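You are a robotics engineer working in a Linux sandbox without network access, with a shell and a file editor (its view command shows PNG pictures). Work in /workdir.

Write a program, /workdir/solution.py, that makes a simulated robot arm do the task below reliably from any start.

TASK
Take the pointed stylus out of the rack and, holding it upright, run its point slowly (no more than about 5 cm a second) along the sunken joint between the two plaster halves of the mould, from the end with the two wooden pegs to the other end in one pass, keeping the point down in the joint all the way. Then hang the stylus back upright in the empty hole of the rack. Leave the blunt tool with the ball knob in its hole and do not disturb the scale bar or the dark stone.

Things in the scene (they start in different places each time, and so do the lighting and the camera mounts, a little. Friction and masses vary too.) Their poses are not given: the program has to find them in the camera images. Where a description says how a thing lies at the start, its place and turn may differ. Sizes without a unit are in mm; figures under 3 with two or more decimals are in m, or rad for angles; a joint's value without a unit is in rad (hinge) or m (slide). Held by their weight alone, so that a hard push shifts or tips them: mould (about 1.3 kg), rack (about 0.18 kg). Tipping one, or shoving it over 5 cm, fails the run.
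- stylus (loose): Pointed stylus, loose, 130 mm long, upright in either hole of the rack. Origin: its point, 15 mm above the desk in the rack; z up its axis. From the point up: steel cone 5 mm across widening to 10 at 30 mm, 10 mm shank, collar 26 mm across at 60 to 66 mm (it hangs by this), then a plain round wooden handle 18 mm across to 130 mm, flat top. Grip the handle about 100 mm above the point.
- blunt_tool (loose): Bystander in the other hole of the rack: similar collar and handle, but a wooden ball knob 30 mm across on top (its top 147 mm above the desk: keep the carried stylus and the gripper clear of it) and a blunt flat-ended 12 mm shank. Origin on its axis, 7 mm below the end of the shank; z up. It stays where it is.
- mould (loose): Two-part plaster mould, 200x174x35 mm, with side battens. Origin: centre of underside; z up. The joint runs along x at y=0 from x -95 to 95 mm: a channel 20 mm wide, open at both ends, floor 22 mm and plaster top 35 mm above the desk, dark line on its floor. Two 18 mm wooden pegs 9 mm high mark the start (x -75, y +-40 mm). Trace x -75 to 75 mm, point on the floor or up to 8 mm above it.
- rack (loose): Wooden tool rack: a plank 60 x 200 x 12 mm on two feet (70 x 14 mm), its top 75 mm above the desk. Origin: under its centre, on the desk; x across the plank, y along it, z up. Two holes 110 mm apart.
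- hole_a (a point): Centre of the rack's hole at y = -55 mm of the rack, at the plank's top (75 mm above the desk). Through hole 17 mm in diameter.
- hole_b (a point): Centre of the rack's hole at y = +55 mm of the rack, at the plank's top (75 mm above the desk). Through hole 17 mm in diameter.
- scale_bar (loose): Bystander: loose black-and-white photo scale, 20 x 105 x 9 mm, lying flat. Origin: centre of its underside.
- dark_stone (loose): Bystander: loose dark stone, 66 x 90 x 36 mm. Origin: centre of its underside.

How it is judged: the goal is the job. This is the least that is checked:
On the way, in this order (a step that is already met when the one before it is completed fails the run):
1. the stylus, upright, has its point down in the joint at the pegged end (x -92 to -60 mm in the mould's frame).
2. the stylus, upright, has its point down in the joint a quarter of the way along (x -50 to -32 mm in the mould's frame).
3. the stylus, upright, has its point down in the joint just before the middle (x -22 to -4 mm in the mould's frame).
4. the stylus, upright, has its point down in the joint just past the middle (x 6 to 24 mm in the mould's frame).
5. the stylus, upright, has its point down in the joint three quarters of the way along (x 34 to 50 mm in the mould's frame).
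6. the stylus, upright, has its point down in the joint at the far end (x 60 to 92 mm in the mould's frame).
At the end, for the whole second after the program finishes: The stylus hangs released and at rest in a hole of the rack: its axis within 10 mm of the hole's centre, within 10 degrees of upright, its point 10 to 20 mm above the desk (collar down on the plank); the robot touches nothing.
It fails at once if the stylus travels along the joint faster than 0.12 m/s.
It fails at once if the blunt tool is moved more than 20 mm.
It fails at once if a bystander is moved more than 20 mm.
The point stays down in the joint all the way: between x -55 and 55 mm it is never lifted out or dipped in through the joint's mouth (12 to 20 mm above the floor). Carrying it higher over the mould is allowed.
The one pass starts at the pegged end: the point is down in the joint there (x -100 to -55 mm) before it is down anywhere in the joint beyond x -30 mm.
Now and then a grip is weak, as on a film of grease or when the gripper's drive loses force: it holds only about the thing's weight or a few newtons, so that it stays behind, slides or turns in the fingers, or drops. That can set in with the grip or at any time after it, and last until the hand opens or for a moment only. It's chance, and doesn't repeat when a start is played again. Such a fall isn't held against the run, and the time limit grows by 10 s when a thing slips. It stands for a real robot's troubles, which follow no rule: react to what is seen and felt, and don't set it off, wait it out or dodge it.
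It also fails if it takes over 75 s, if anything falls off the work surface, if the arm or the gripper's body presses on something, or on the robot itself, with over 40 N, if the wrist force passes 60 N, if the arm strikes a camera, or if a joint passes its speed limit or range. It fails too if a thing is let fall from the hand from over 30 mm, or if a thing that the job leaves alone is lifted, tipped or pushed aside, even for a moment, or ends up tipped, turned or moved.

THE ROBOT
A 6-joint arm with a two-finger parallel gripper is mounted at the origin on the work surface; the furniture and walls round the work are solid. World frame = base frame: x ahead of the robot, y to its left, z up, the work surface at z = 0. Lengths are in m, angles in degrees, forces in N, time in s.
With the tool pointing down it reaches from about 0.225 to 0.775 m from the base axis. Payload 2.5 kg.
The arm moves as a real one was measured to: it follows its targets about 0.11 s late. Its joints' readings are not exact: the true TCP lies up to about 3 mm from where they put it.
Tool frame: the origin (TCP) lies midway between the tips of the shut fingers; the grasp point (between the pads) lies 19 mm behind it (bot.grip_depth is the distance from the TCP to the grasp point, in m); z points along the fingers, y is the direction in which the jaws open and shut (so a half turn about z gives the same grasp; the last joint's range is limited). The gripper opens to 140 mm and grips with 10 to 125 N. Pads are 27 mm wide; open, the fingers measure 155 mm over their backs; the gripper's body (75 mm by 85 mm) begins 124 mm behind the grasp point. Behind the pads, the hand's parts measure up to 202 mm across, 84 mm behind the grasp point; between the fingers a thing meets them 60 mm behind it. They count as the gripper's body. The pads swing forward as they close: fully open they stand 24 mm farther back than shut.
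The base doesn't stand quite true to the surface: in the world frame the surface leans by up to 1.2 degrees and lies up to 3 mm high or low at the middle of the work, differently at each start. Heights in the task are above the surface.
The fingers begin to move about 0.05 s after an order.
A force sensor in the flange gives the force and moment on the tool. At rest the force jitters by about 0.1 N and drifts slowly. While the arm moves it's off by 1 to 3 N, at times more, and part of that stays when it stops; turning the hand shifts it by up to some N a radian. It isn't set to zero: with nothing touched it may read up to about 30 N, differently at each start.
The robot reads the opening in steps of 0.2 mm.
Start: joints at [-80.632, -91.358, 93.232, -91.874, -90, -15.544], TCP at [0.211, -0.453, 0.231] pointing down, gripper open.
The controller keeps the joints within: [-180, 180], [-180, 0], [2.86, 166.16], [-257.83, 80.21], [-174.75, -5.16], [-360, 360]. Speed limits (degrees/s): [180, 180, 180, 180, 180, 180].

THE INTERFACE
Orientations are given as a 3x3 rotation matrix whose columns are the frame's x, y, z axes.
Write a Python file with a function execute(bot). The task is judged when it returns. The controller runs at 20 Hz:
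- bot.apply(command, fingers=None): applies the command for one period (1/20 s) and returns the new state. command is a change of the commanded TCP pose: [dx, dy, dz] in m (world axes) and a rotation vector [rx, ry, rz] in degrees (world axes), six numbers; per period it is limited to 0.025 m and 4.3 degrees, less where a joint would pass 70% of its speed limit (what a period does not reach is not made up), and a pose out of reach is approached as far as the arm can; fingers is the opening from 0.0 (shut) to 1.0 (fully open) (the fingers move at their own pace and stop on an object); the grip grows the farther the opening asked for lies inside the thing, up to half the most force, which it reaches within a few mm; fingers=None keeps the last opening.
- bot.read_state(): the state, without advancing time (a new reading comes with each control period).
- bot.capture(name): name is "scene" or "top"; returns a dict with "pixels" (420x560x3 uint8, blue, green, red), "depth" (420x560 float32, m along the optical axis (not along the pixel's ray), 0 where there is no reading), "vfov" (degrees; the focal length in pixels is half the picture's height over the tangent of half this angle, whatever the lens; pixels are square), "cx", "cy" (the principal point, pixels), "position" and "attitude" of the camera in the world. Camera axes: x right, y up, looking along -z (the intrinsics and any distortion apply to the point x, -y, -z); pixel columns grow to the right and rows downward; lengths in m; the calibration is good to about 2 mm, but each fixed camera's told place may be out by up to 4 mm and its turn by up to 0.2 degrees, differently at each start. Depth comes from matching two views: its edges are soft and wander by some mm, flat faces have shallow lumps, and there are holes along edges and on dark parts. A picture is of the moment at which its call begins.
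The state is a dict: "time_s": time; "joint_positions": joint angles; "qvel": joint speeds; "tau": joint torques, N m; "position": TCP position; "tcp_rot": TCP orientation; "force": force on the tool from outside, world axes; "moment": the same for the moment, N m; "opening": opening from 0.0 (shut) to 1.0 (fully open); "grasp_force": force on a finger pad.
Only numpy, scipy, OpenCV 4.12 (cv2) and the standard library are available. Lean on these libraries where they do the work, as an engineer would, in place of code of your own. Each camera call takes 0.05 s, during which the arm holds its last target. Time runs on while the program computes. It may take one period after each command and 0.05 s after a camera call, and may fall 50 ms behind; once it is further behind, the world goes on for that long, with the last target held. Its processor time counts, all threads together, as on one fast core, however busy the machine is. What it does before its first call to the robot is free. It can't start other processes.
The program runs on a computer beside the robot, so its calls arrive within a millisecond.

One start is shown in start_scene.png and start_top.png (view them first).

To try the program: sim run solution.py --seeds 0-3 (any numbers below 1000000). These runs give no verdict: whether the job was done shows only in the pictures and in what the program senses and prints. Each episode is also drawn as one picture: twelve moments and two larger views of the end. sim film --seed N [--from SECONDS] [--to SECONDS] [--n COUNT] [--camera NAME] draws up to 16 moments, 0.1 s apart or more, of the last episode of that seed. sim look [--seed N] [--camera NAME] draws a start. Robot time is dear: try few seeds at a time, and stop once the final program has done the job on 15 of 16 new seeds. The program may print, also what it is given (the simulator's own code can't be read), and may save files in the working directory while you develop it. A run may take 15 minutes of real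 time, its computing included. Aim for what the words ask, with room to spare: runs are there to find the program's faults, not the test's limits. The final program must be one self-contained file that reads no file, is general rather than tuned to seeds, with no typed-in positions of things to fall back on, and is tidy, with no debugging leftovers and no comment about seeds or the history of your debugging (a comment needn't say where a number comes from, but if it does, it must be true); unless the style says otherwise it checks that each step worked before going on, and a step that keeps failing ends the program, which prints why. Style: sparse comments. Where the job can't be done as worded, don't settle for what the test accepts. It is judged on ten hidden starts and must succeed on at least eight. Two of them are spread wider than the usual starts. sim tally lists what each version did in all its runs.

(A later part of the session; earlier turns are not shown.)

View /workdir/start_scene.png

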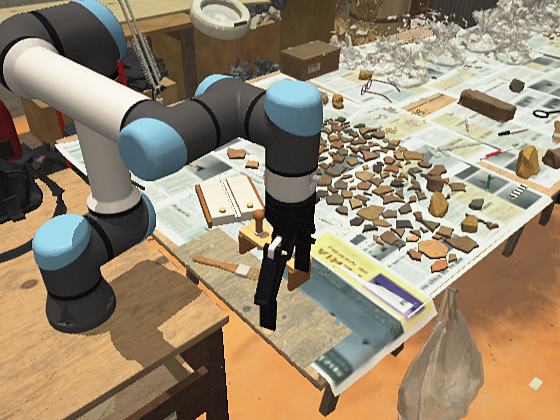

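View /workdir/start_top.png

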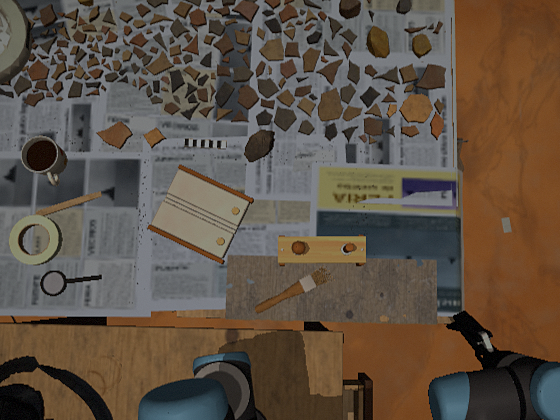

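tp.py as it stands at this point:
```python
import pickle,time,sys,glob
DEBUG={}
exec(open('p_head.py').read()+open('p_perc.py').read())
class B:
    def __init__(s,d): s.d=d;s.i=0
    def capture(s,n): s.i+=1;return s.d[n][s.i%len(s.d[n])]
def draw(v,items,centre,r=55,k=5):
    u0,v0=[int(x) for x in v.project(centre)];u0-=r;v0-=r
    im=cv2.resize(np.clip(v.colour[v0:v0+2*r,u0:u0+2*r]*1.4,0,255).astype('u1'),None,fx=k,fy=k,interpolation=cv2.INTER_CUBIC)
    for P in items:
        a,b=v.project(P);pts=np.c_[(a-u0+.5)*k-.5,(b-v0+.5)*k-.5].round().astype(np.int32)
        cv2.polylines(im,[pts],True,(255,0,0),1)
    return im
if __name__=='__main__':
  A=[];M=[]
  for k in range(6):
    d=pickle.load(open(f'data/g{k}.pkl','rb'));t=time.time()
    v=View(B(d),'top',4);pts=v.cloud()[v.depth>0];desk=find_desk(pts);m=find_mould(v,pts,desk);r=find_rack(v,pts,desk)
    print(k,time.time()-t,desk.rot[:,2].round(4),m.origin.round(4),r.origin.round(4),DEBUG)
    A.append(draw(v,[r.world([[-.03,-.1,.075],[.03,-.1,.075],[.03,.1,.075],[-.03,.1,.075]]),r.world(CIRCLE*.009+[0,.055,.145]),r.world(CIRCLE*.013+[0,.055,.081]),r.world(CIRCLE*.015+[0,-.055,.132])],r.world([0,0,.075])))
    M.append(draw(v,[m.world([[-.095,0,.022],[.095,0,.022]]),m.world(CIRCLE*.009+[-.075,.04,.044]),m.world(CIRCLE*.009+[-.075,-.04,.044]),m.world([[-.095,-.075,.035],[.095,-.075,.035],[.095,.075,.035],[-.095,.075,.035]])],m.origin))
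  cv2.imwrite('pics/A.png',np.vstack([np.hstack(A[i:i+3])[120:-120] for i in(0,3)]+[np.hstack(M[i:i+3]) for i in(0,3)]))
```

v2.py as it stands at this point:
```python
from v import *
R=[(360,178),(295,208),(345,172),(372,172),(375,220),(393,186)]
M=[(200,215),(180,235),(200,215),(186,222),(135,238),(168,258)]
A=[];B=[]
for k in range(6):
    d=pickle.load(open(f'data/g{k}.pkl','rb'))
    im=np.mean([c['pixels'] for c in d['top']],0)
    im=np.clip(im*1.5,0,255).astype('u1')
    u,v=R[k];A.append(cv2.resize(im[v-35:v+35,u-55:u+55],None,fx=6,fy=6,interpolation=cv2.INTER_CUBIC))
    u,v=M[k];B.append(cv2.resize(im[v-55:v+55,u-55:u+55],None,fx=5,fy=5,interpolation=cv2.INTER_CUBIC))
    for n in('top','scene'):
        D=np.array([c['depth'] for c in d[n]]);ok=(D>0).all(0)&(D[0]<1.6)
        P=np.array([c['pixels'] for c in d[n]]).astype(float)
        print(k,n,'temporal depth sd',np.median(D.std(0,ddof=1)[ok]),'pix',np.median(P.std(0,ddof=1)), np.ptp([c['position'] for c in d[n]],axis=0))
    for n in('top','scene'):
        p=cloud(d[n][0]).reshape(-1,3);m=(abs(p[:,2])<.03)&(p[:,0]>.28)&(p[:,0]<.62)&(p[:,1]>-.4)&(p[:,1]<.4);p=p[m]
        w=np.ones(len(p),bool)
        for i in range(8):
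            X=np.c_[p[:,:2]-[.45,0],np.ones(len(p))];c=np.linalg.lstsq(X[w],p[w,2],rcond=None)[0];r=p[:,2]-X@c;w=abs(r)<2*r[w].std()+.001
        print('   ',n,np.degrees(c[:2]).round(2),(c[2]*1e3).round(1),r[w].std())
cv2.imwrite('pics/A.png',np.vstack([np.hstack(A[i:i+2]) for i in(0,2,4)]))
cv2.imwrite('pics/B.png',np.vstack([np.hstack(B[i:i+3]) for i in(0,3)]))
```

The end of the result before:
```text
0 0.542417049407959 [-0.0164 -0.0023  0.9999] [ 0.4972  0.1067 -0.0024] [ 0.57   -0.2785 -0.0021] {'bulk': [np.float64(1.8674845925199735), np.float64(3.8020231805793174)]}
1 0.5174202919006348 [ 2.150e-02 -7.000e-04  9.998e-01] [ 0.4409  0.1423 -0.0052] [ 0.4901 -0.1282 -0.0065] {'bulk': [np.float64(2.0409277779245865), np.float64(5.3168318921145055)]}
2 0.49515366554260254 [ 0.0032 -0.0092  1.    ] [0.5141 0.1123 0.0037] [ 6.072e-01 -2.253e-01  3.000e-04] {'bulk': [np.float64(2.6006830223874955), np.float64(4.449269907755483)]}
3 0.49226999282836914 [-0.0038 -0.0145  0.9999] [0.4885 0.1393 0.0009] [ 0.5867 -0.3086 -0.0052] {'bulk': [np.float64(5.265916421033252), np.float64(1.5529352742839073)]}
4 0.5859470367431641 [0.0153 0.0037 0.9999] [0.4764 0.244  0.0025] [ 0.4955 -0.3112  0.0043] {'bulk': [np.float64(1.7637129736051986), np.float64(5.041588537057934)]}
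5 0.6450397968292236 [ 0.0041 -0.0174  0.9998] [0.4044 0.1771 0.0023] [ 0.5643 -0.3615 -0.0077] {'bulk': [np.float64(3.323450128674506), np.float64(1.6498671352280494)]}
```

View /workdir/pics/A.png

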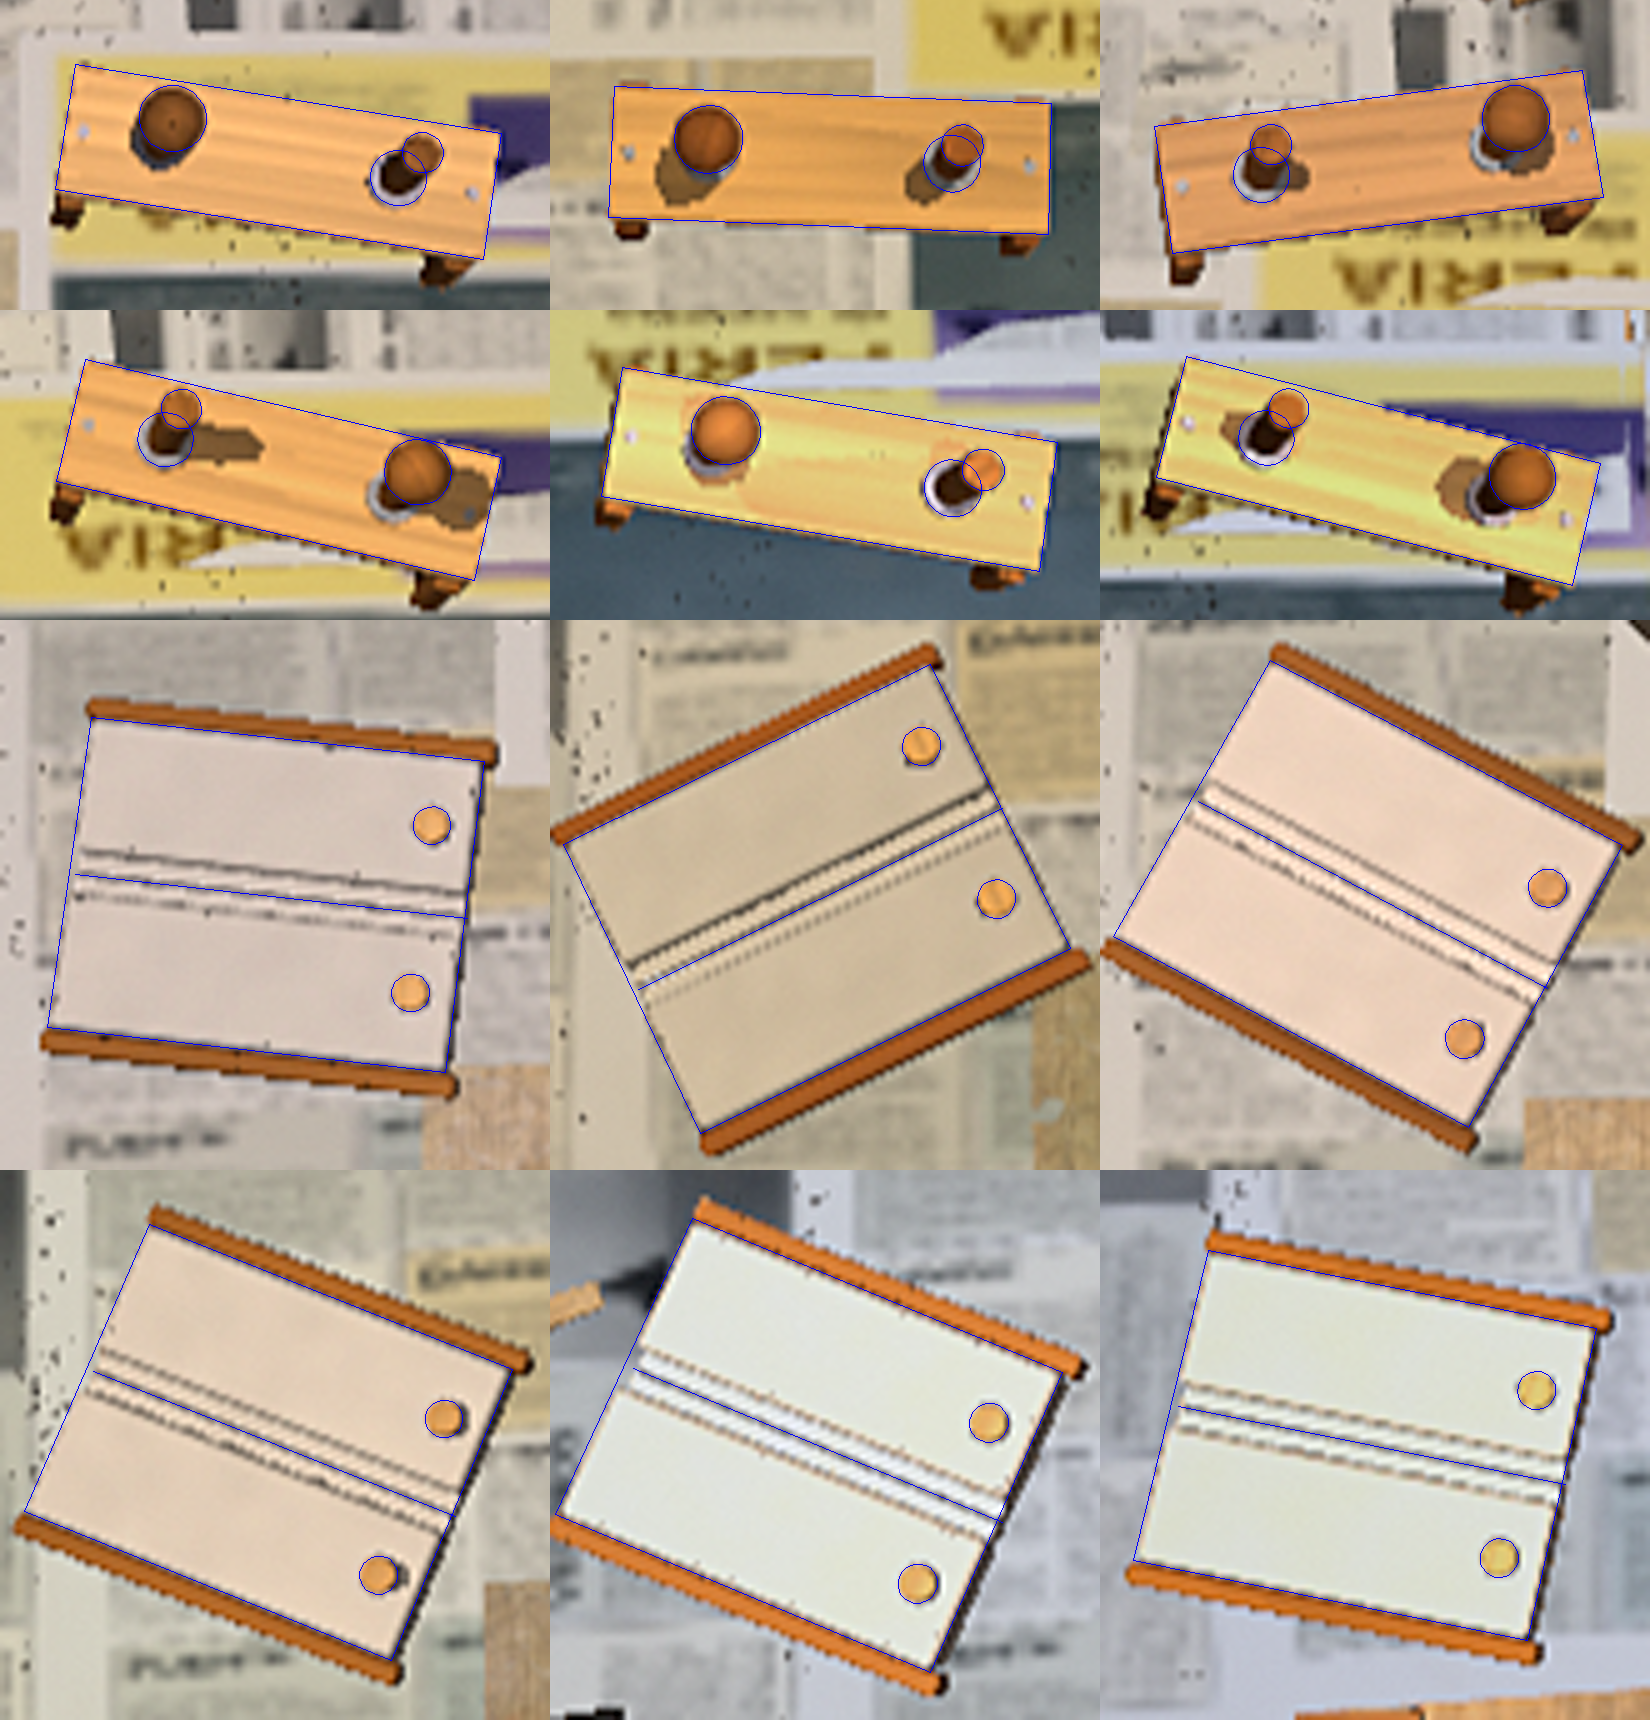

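```bash
cd /workdir; cat > p_arm.py <<'E'

class Arm:
    """Straight-line moves of the commanded TCP pose."""

    def __init__(self, bot):
        self.bot = bot
        self.state = bot.read_state()
        self.position, self.rot = self.state["position"].copy(), self.state["tcp_rot"].copy()

    def step(self, position=None, rot=None, fingers=None):
        position = self.position if position is None else position
        rot = self.rot if rot is None else rot
        turn = Rotation.from_matrix(rot @ self.rot.T).as_rotvec(degrees=True)
        self.state = self.bot.apply(np.r_[position - self.position, turn], fingers)
        self.position, self.rot = position, rot

    def wait(self, seconds, fingers=None):
        forces = []
        for _ in range(round(seconds / DT)):
            self.step(fingers=fingers)
            forces.append(self.state["force"])
        return np.mean(forces[-3:], 0)

    def move(self, position, rot=None, speed=0.25, fingers=None):
        start, first = self.position, self.rot
        turn = Rotation.from_matrix((first if rot is None else rot) @ first.T).as_rotvec()
        distance = np.linalg.norm(position - start)
        seconds = max(1.57 * distance / speed, np.sqrt(5 * distance / 1.0), 1.57 * np.linalg.norm(turn) / 1.2, 0.15)
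        steps = int(np.ceil(seconds / DT))
        for k in range(1, steps + 1):
            s = (1 - np.cos(np.pi * k / steps)) / 2
            self.step(start + s * (position - start), Rotation.from_rotvec(s * turn).as_matrix() @ first, fingers)

    def touch(self, direction, limit, speed, force=1.5):
        zero = self.wait(0.3)
        for k in range(int(limit/speed/DT)):
            self.step(self.position + direction * speed * DT)
            if (zero - self.state["force"]) @ direction > force:
                p=self.state["position"].copy()
                self.step(p - 0.001*direction)
                return p
E
cat > p_log.py <<'E'

import pickle, os, time
DEBUG={}
class Spy:
    def __init__(s,bot): s.bot=bot;s.grip_depth=bot.grip_depth;s.log=[];s.shots=[];s.marks=[];s.keep={}
    def apply(s,c,f=None):
        st=s.bot.apply(c,f);s.log.append((np.array(c),f,st));return st
    def read_state(s): return s.bot.read_state()
    def capture(s,n):
        st=s.bot.read_state();c=s.bot.capture(n);s.shots.append((n,st,c));return c
    def mark(s,m): s.marks.append((s.bot.read_state()['time_s'],m))
_execute=execute
def execute(bot):
    s=Spy(bot)
    try: _execute(s)
    finally:
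        k=len([f for f in os.listdir('data') if f[0]=='r'])
        pickle.dump(dict(log=s.log,shots=s.shots,marks=s.marks,keep=s.keep),open('data/r%d.pkl'%k,'wb'));print('saved r%d'%k)
E
cat > p_exp.py <<'E'

def execute(bot):
    arm=Arm(bot)
    v=View(bot,'top',4);pts=v.cloud()[v.depth>0];desk=find_desk(pts);m=find_mould(v,pts,desk);r=find_rack(v,pts,desk)
    bot.keep=dict(m=(m.origin,m.rot),r=(r.origin,r.rot),desk=(desk.origin,desk.rot))
    up=desk.rot[:,2]
    def hand(y):
        y=y*np.sign(y@arm.rot[:,1]);return np.column_stack([np.cross(y,-up),y,-up])
    def shot(n):
        bot.mark(n);View(bot,'scene',1);View(bot,'top',1)
    L=GRIP-bot.grip_depth
    g=r.world([0,HOLE_Y,HANG+L])
    shot('start')
    arm.move(g+up*.10,hand(r.rot[:,0]),fingers=.35);arm.wait(.2);shot('above')
    arm.move(g,speed=.12);arm.wait(.4);shot('around')
    for f in np.arange(.35,.05,-.01): arm.step(fingers=f)
    arm.wait(.5,0.);shot('closed')
    arm.move(g+up*.09,speed=.12);arm.wait(.3);shot('lifted')
    a=m.world([-.075,0,.105+L])
    arm.move(a,hand(m.rot[:,1]));arm.wait(.2);shot('over')
    arm.move(m.world([-.075,0,.036+L]),speed=.1);arm.wait(.2);shot('mouth')
    p=arm.touch(-up,.03,.008);print('floor',m.local(p-up*L).round(4));shot('floor')
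    arm.move(p+up*.004);c=arm.position
    w=[]
    for s in(1,-1):
        q=arm.touch(s*m.rot[:,1],.016,.008);print('wall',m.local(q-up*L).round(4));w.append(q);arm.move(c)
    c=(w[0]+w[1])/2;arm.move(c);shot('begin')
    for k in range(100):
        arm.step(arm.position+m.rot[:,0]*.0015)
        if k==50: shot('mid')
    arm.wait(.2);shot('end')
    p=arm.touch(-up,.03,.004);print('floor',m.local(p-up*L).round(4))
    arm.move(arm.position+up*.085,speed=.1)
    arm.move(g+up*.09,hand(r.rot[:,0]));arm.wait(.2);shot('back')
    arm.move(g+up*.008,speed=.06)
    p=arm.touch(-up,.02,.008);print('seat',r.local(p-up*L).round(4))
    arm.wait(.6,.35);arm.move(g+up*.1);shot('done')
    arm.move(np.array([.25,-.45,.23]));shot('away')
E
cat p_head.py p_perc.py p_arm.py p_exp.py p_log.py > dev.py; sim run dev.py --seeds 0-2; ls pics
```

```text
seed 0: ran (38.63 s, 0.38 s of it while the program computed)
  peaks (forces smoothed over 0.04 s; joint_speed as a share of its limit): {'wrist_N': 6.17, 'joint_speed': 0.29}
  printed:
    floor [-0.075  0.     0.022]
    wall [-0.075   0.0088  0.026 ]
    wall [-0.075  -0.0057  0.0259]
    floor [0.075  0.0015 0.0226]
    seat [0.     0.055  0.0151]
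    saved r0
seed 1: ran (38.21 s, 0.36 s of it while the program computed)
  peaks (forces smoothed over 0.04 s; joint_speed as a share of its limit): {'wrist_N': 7.25, 'joint_speed': 0.27}
  printed:
    floor [-0.075  -0.      0.0213]
    wall [-0.075   0.0065  0.0254]
    wall [-0.075  -0.0081  0.0252]
    floor [ 0.075  -0.0008  0.021 ]
    seat [-0.      0.055   0.0151]
    saved r2
seed 2: ran (39.54 s, 0.34 s of it while the program computed)
  peaks (forces smoothed over 0.04 s; joint_speed as a share of its limit): {'wrist_N': 5.81, 'joint_speed': 0.28}
  printed:
    floor [-0.075  -0.      0.0217]
    wall [-0.075   0.0087  0.0256]
    wall [-0.075  -0.0057  0.0255]
    floor [0.075  0.0015 0.0218]
    seat [0.     0.055  0.0151]
    saved r1
seed 0 drawn, picture: /workdir/pics/film_9_0.png
seed 1 drawn, picture: /workdir/pics/film_9_1.png
seed 2 drawn, picture: /workdir/pics/film_9_2.png
3 run
A.png
B.png
S.png
T.png
Z.png
film_9_0.png
film_9_1.png
film_9_2.png
```

View /workdir/pics/film_9_0.png

```bash
cd /workdir; python3 -c "import matplotlib;print(matplotlib.__version__)"; cat > an.py <<'E'
from tp import *
class One:
    def __init__(s,c): s.c=c
    def capture(s,n): return s.c
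def load(k): return pickle.load(open(f'data/r{k}.pkl','rb'))
def crop(v,p,r=35,k=4,gain=1):
    u,w=[int(x) for x in v.project(p)]
    im=cv2.getRectSubPix(v.colour,(2*r,2*r),(u-.5,w-.5))
    return cv2.resize(np.clip(im*gain,0,255).astype('u1'),None,fx=k,fy=k,interpolation=cv2.INTER_CUBIC)
def plot(d,name,t0=0,t1=99):
    L=[l for l in d['log'] if t0<=l[2]['time_s']<=t1];t=np.array([l[2]['time_s'] for l in L]);W=1800
    F=np.array([l[2]['force'] for l in L]);F-=F[0];Mo=np.array([l[2]['moment'] for l in L]);Mo-=Mo[0]
    rows=[('F',F),('M',Mo),('z',np.array([[l[2]['position'][2]] for l in L])),('grasp',np.array([[l[2]['grasp_force']] for l in L])),('open',np.array([[l[2]['opening']*140] for l in L]))]
    ims=[]
    for n,Y in rows:
        H=320 if n=='F' else 160
        im=np.full((H,W,3),255,'u1');lo,hi=Y.min(),Y.max()+1e-9;X=((t-t[0])/(t[-1]-t[0])*(W-1))
        for s in range(int(t[0])+1,int(t[-1])+1):
            x=int((s-t[0])/(t[-1]-t[0])*(W-1));cv2.line(im,(x,0),(x,H),(225,225,225));cv2.putText(im,str(s),(x,H-2),0,.35,(0,0,0))
        for j in range(Y.shape[1]): cv2.polylines(im,[np.c_[X,H-10-(Y[:,j]-lo)/(hi-lo)*(H-20)].astype(np.int32)],False,[(0,0,255),(0,150,0),(255,0,0)][j])
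        cv2.putText(im,f'{n} {lo:.3f}..{hi:.3f}',(5,15),0,.5,(0,0,0));ims.append(im)
    cv2.imwrite(name,np.vstack(ims))
E
cat > a1.py <<'E'
from an import *
R=[]
for k in range(3):
    d=load(k);S=[s for s in d['shots'] if s[0]=='scene']
    ims=[crop(View(One(c),n,1),st['position']-[0,0,.03]) for n,st,c in S[1:-1]]
    R+=[np.hstack(ims[:6]),np.hstack(ims[6:12])]
cv2.imwrite('pics/A.png',np.vstack(R))
d=load(0);print(d['marks']);plot(d,'pics/B.png')
for c,f,s in d['log']:
    if 5<s['time_s']<8.3: print(round(s['time_s'],2),f,round(s['opening']*140,1),round(s['grasp_force'],1),s['force'].round(2))
E
python3 a1.py
```

View /workdir/pics/A.png

View /workdir/pics/B.png

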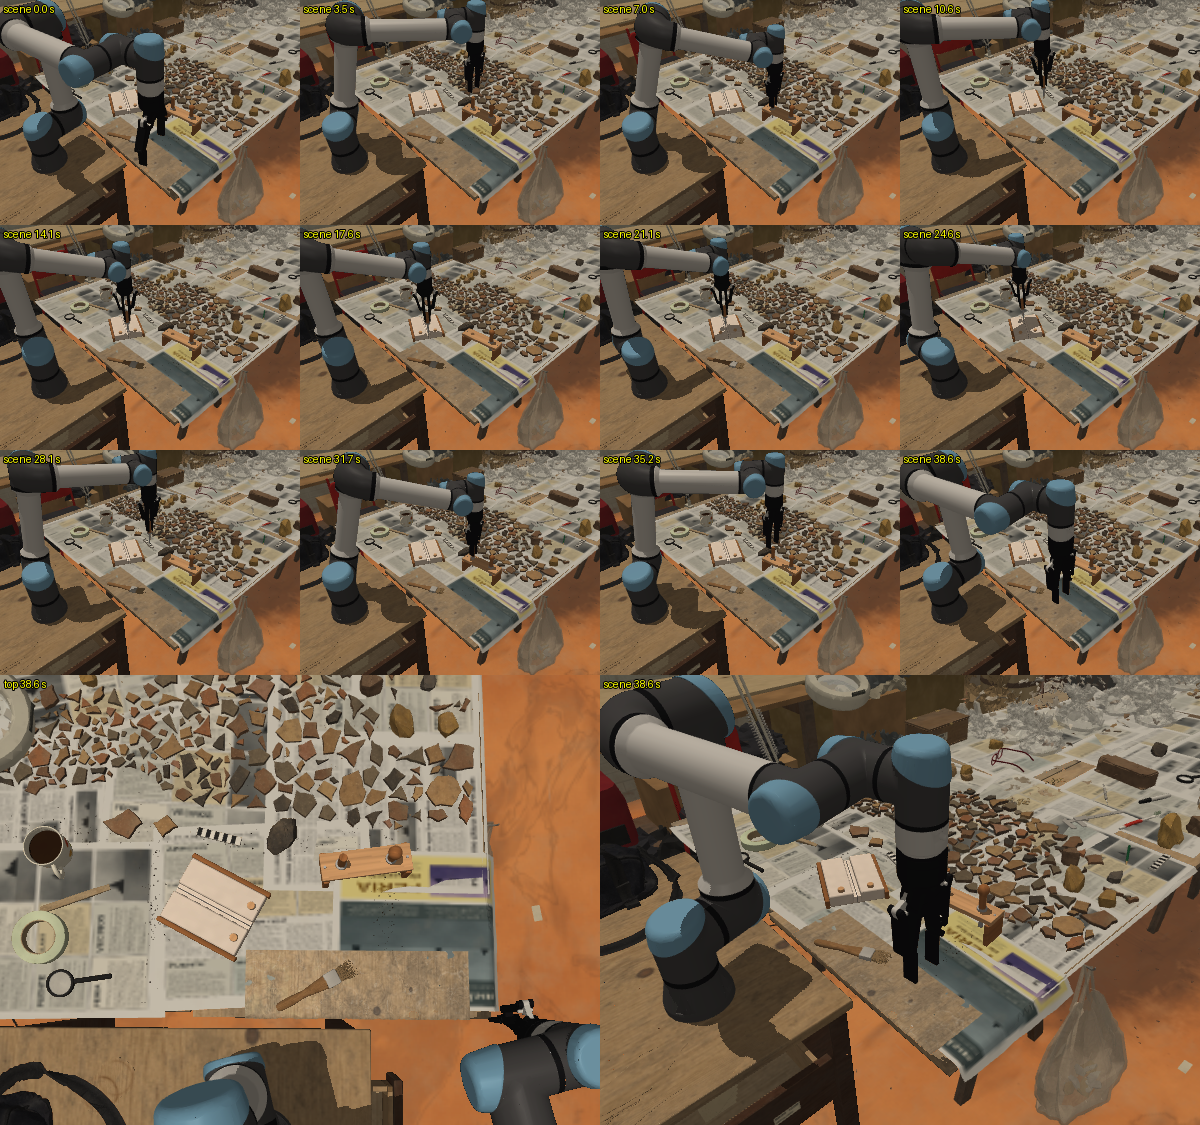

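```text
[(0.575, 'start'), (3.925, 'above'), (5.775, 'around'), (7.875, 'closed'), (9.475, 'lifted'), (11.375, 'over'), (12.775, 'mouth'), (15.075, 'floor'), (18.625, 'begin'), (21.275, 'mid'), (24.025, 'end'), (29.225, 'back'), (34.275, 'done'), (37.225, 'away')]
5.03 None 49.0 0.0 [  7.6    8.43 -15.6 ]
5.08 None 49.0 0.0 [  7.73   7.64 -15.92]
5.12 None 49.0 0.0 [  6.8    8.25 -16.22]
5.17 None 49.0 0.0 [  6.86   7.62 -15.49]
5.22 None 49.0 0.0 [  8.12   8.28 -15.43]
5.28 None 49.0 0.0 [  7.58   8.11 -15.93]
5.33 None 49.0 0.0 [  7.81   8.89 -16.95]
5.38 None 49.0 0.0 [  7.57   9.13 -15.68]
5.42 None 49.0 0.0 [  7.6    8.24 -15.79]
5.47 None 49.0 0.0 [  7.57   8.32 -15.53]
5.53 None 49.0 0.0 [  7.75   7.92 -15.61]
5.58 None 49.0 0.0 [  7.9    8.34 -15.95]
5.62 None 49.0 0.0 [  7.65   8.56 -15.44]
5.67 None 49.0 0.0 [  8.03   8.29 -15.4 ]
5.72 None 49.0 0.0 [  7.71   8.21 -15.4 ]
5.78 None 49.0 0.0 [  7.81   8.26 -15.15]
5.92 0.35 49.0 0.0 [  7.89   8.38 -15.51]
5.97 0.33999999999999997 49.0 0.0 [  7.63   8.37 -15.44]
6.03 0.32999999999999996 47.6 0.0 [  7.84   8.34 -15.49]
6.08 0.31999999999999995 46.3 0.0 [  7.64   8.11 -15.4 ]
6.12 0.30999999999999994 44.8 0.0 [  7.74   8.25 -15.52]
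6.17 0.29999999999999993 43.5 0.0 [  7.74   8.28 -15.61]
6.22 0.2899999999999999 42.0 0.0 [  7.6    8.25 -15.88]
6.28 0.2799999999999999 40.7 0.0 [  7.8    8.32 -15.42]
6.33 0.2699999999999999 39.2 0.0 [  7.77   7.94 -15.54]
6.38 0.2599999999999999 37.8 0.0 [  7.96   8.46 -15.93]
6.42 0.2499999999999999 36.5 0.0 [  7.65   8.2  -15.91]
6.47 0.23999999999999988 35.0 0.0 [  7.64   8.71 -15.27]
6.53 0.22999999999999987 33.7 0.0 [  7.63   8.33 -15.82]
6.58 0.21999999999999986 32.2 0.0 [  7.7    8.25 -15.75]
6.62 0.20999999999999985 30.9 0.0 [  7.44   8.28 -15.51]
6.67 0.19999999999999984 29.4 0.0 [  7.67   8.32 -15.41]
6.72 0.18999999999999984 28.1 0.0 [  8.02   8.15 -15.44]
6.78 0.17999999999999983 26.7 0.0 [  7.8    8.06 -15.5 ]
6.83 0.16999999999999982 25.2 0.0 [  7.9    8.4  -15.46]
6.88 0.1599999999999998 23.9 0.0 [  7.61   8.05 -15.66]
6.92 0.1499999999999998 22.4 0.0 [  7.71   8.56 -15.85]
6.97 0.1399999999999998 21.1 0.1 [  7.53   8.4  -15.43]
7.03 0.12999999999999978 19.6 0.1 [  7.86   8.27 -16.1 ]
7.08 0.11999999999999977 18.3 0.0 [  7.68   8.31 -15.78]
7.12 0.10999999999999976 17.4 15.5 [  7.27   8.09 -15.11]
7.17 0.09999999999999976 16.8 35.6 [  7.06   8.68 -14.61]
7.22 0.08999999999999975 16.1 57.1 [  7.1    8.69 -13.75]
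7.28 0.07999999999999974 16.1 60.7 [  7.29   8.81 -14.  ]
7.33 0.06999999999999973 16.1 60.7 [  7.38   8.83 -13.57]
7.38 0.05999999999999972 16.1 60.7 [  7.7    8.75 -13.84]
7.42 0.0 16.1 60.7 [  7.12   8.72 -14.09]
7.47 0.0 16.1 60.7 [  7.32   8.74 -13.95]
7.53 0.0 16.1 60.7 [  7.21   8.66 -13.84]
7.58 0.0 16.1 60.7 [  7.21   8.77 -13.71]
7.62 0.0 16.1 60.7 [  7.11   8.78 -14.11]
7.67 0.0 16.1 60.7 [  7.2    8.72 -13.63]
7.72 0.0 16.1 60.7 [  7.     8.53 -13.62]
7.78 0.0 16.1 60.7 [  7.23   8.78 -13.71]
7.83 0.0 16.1 60.7 [  7.16   8.7  -13.83]
7.88 0.0 16.1 60.7 [  7.25   8.93 -14.13]
8.03 None 16.1 60.7 [  7.45   8.43 -14.11]
8.07 None 16.1 60.7 [  8.15   9.   -16.86]
8.12 None 16.1 60.7 [  7.67   8.82 -16.95]
8.18 None 16.1 60.7 [  7.7    8.81 -16.97]
8.22 None 16.1 60.7 [  7.24   8.46 -16.35]
8.28 None 16.1 60.7 [  7.73   8.62 -16.78]
Traceback (most recent call last):
  File "<string>", line 1, in <module>
    import matplotlib;print(matplotlib.__version__)
    ^^^^^^^^^^^^^^^^^
ModuleNotFoundError: No module named 'matplotlib'
```

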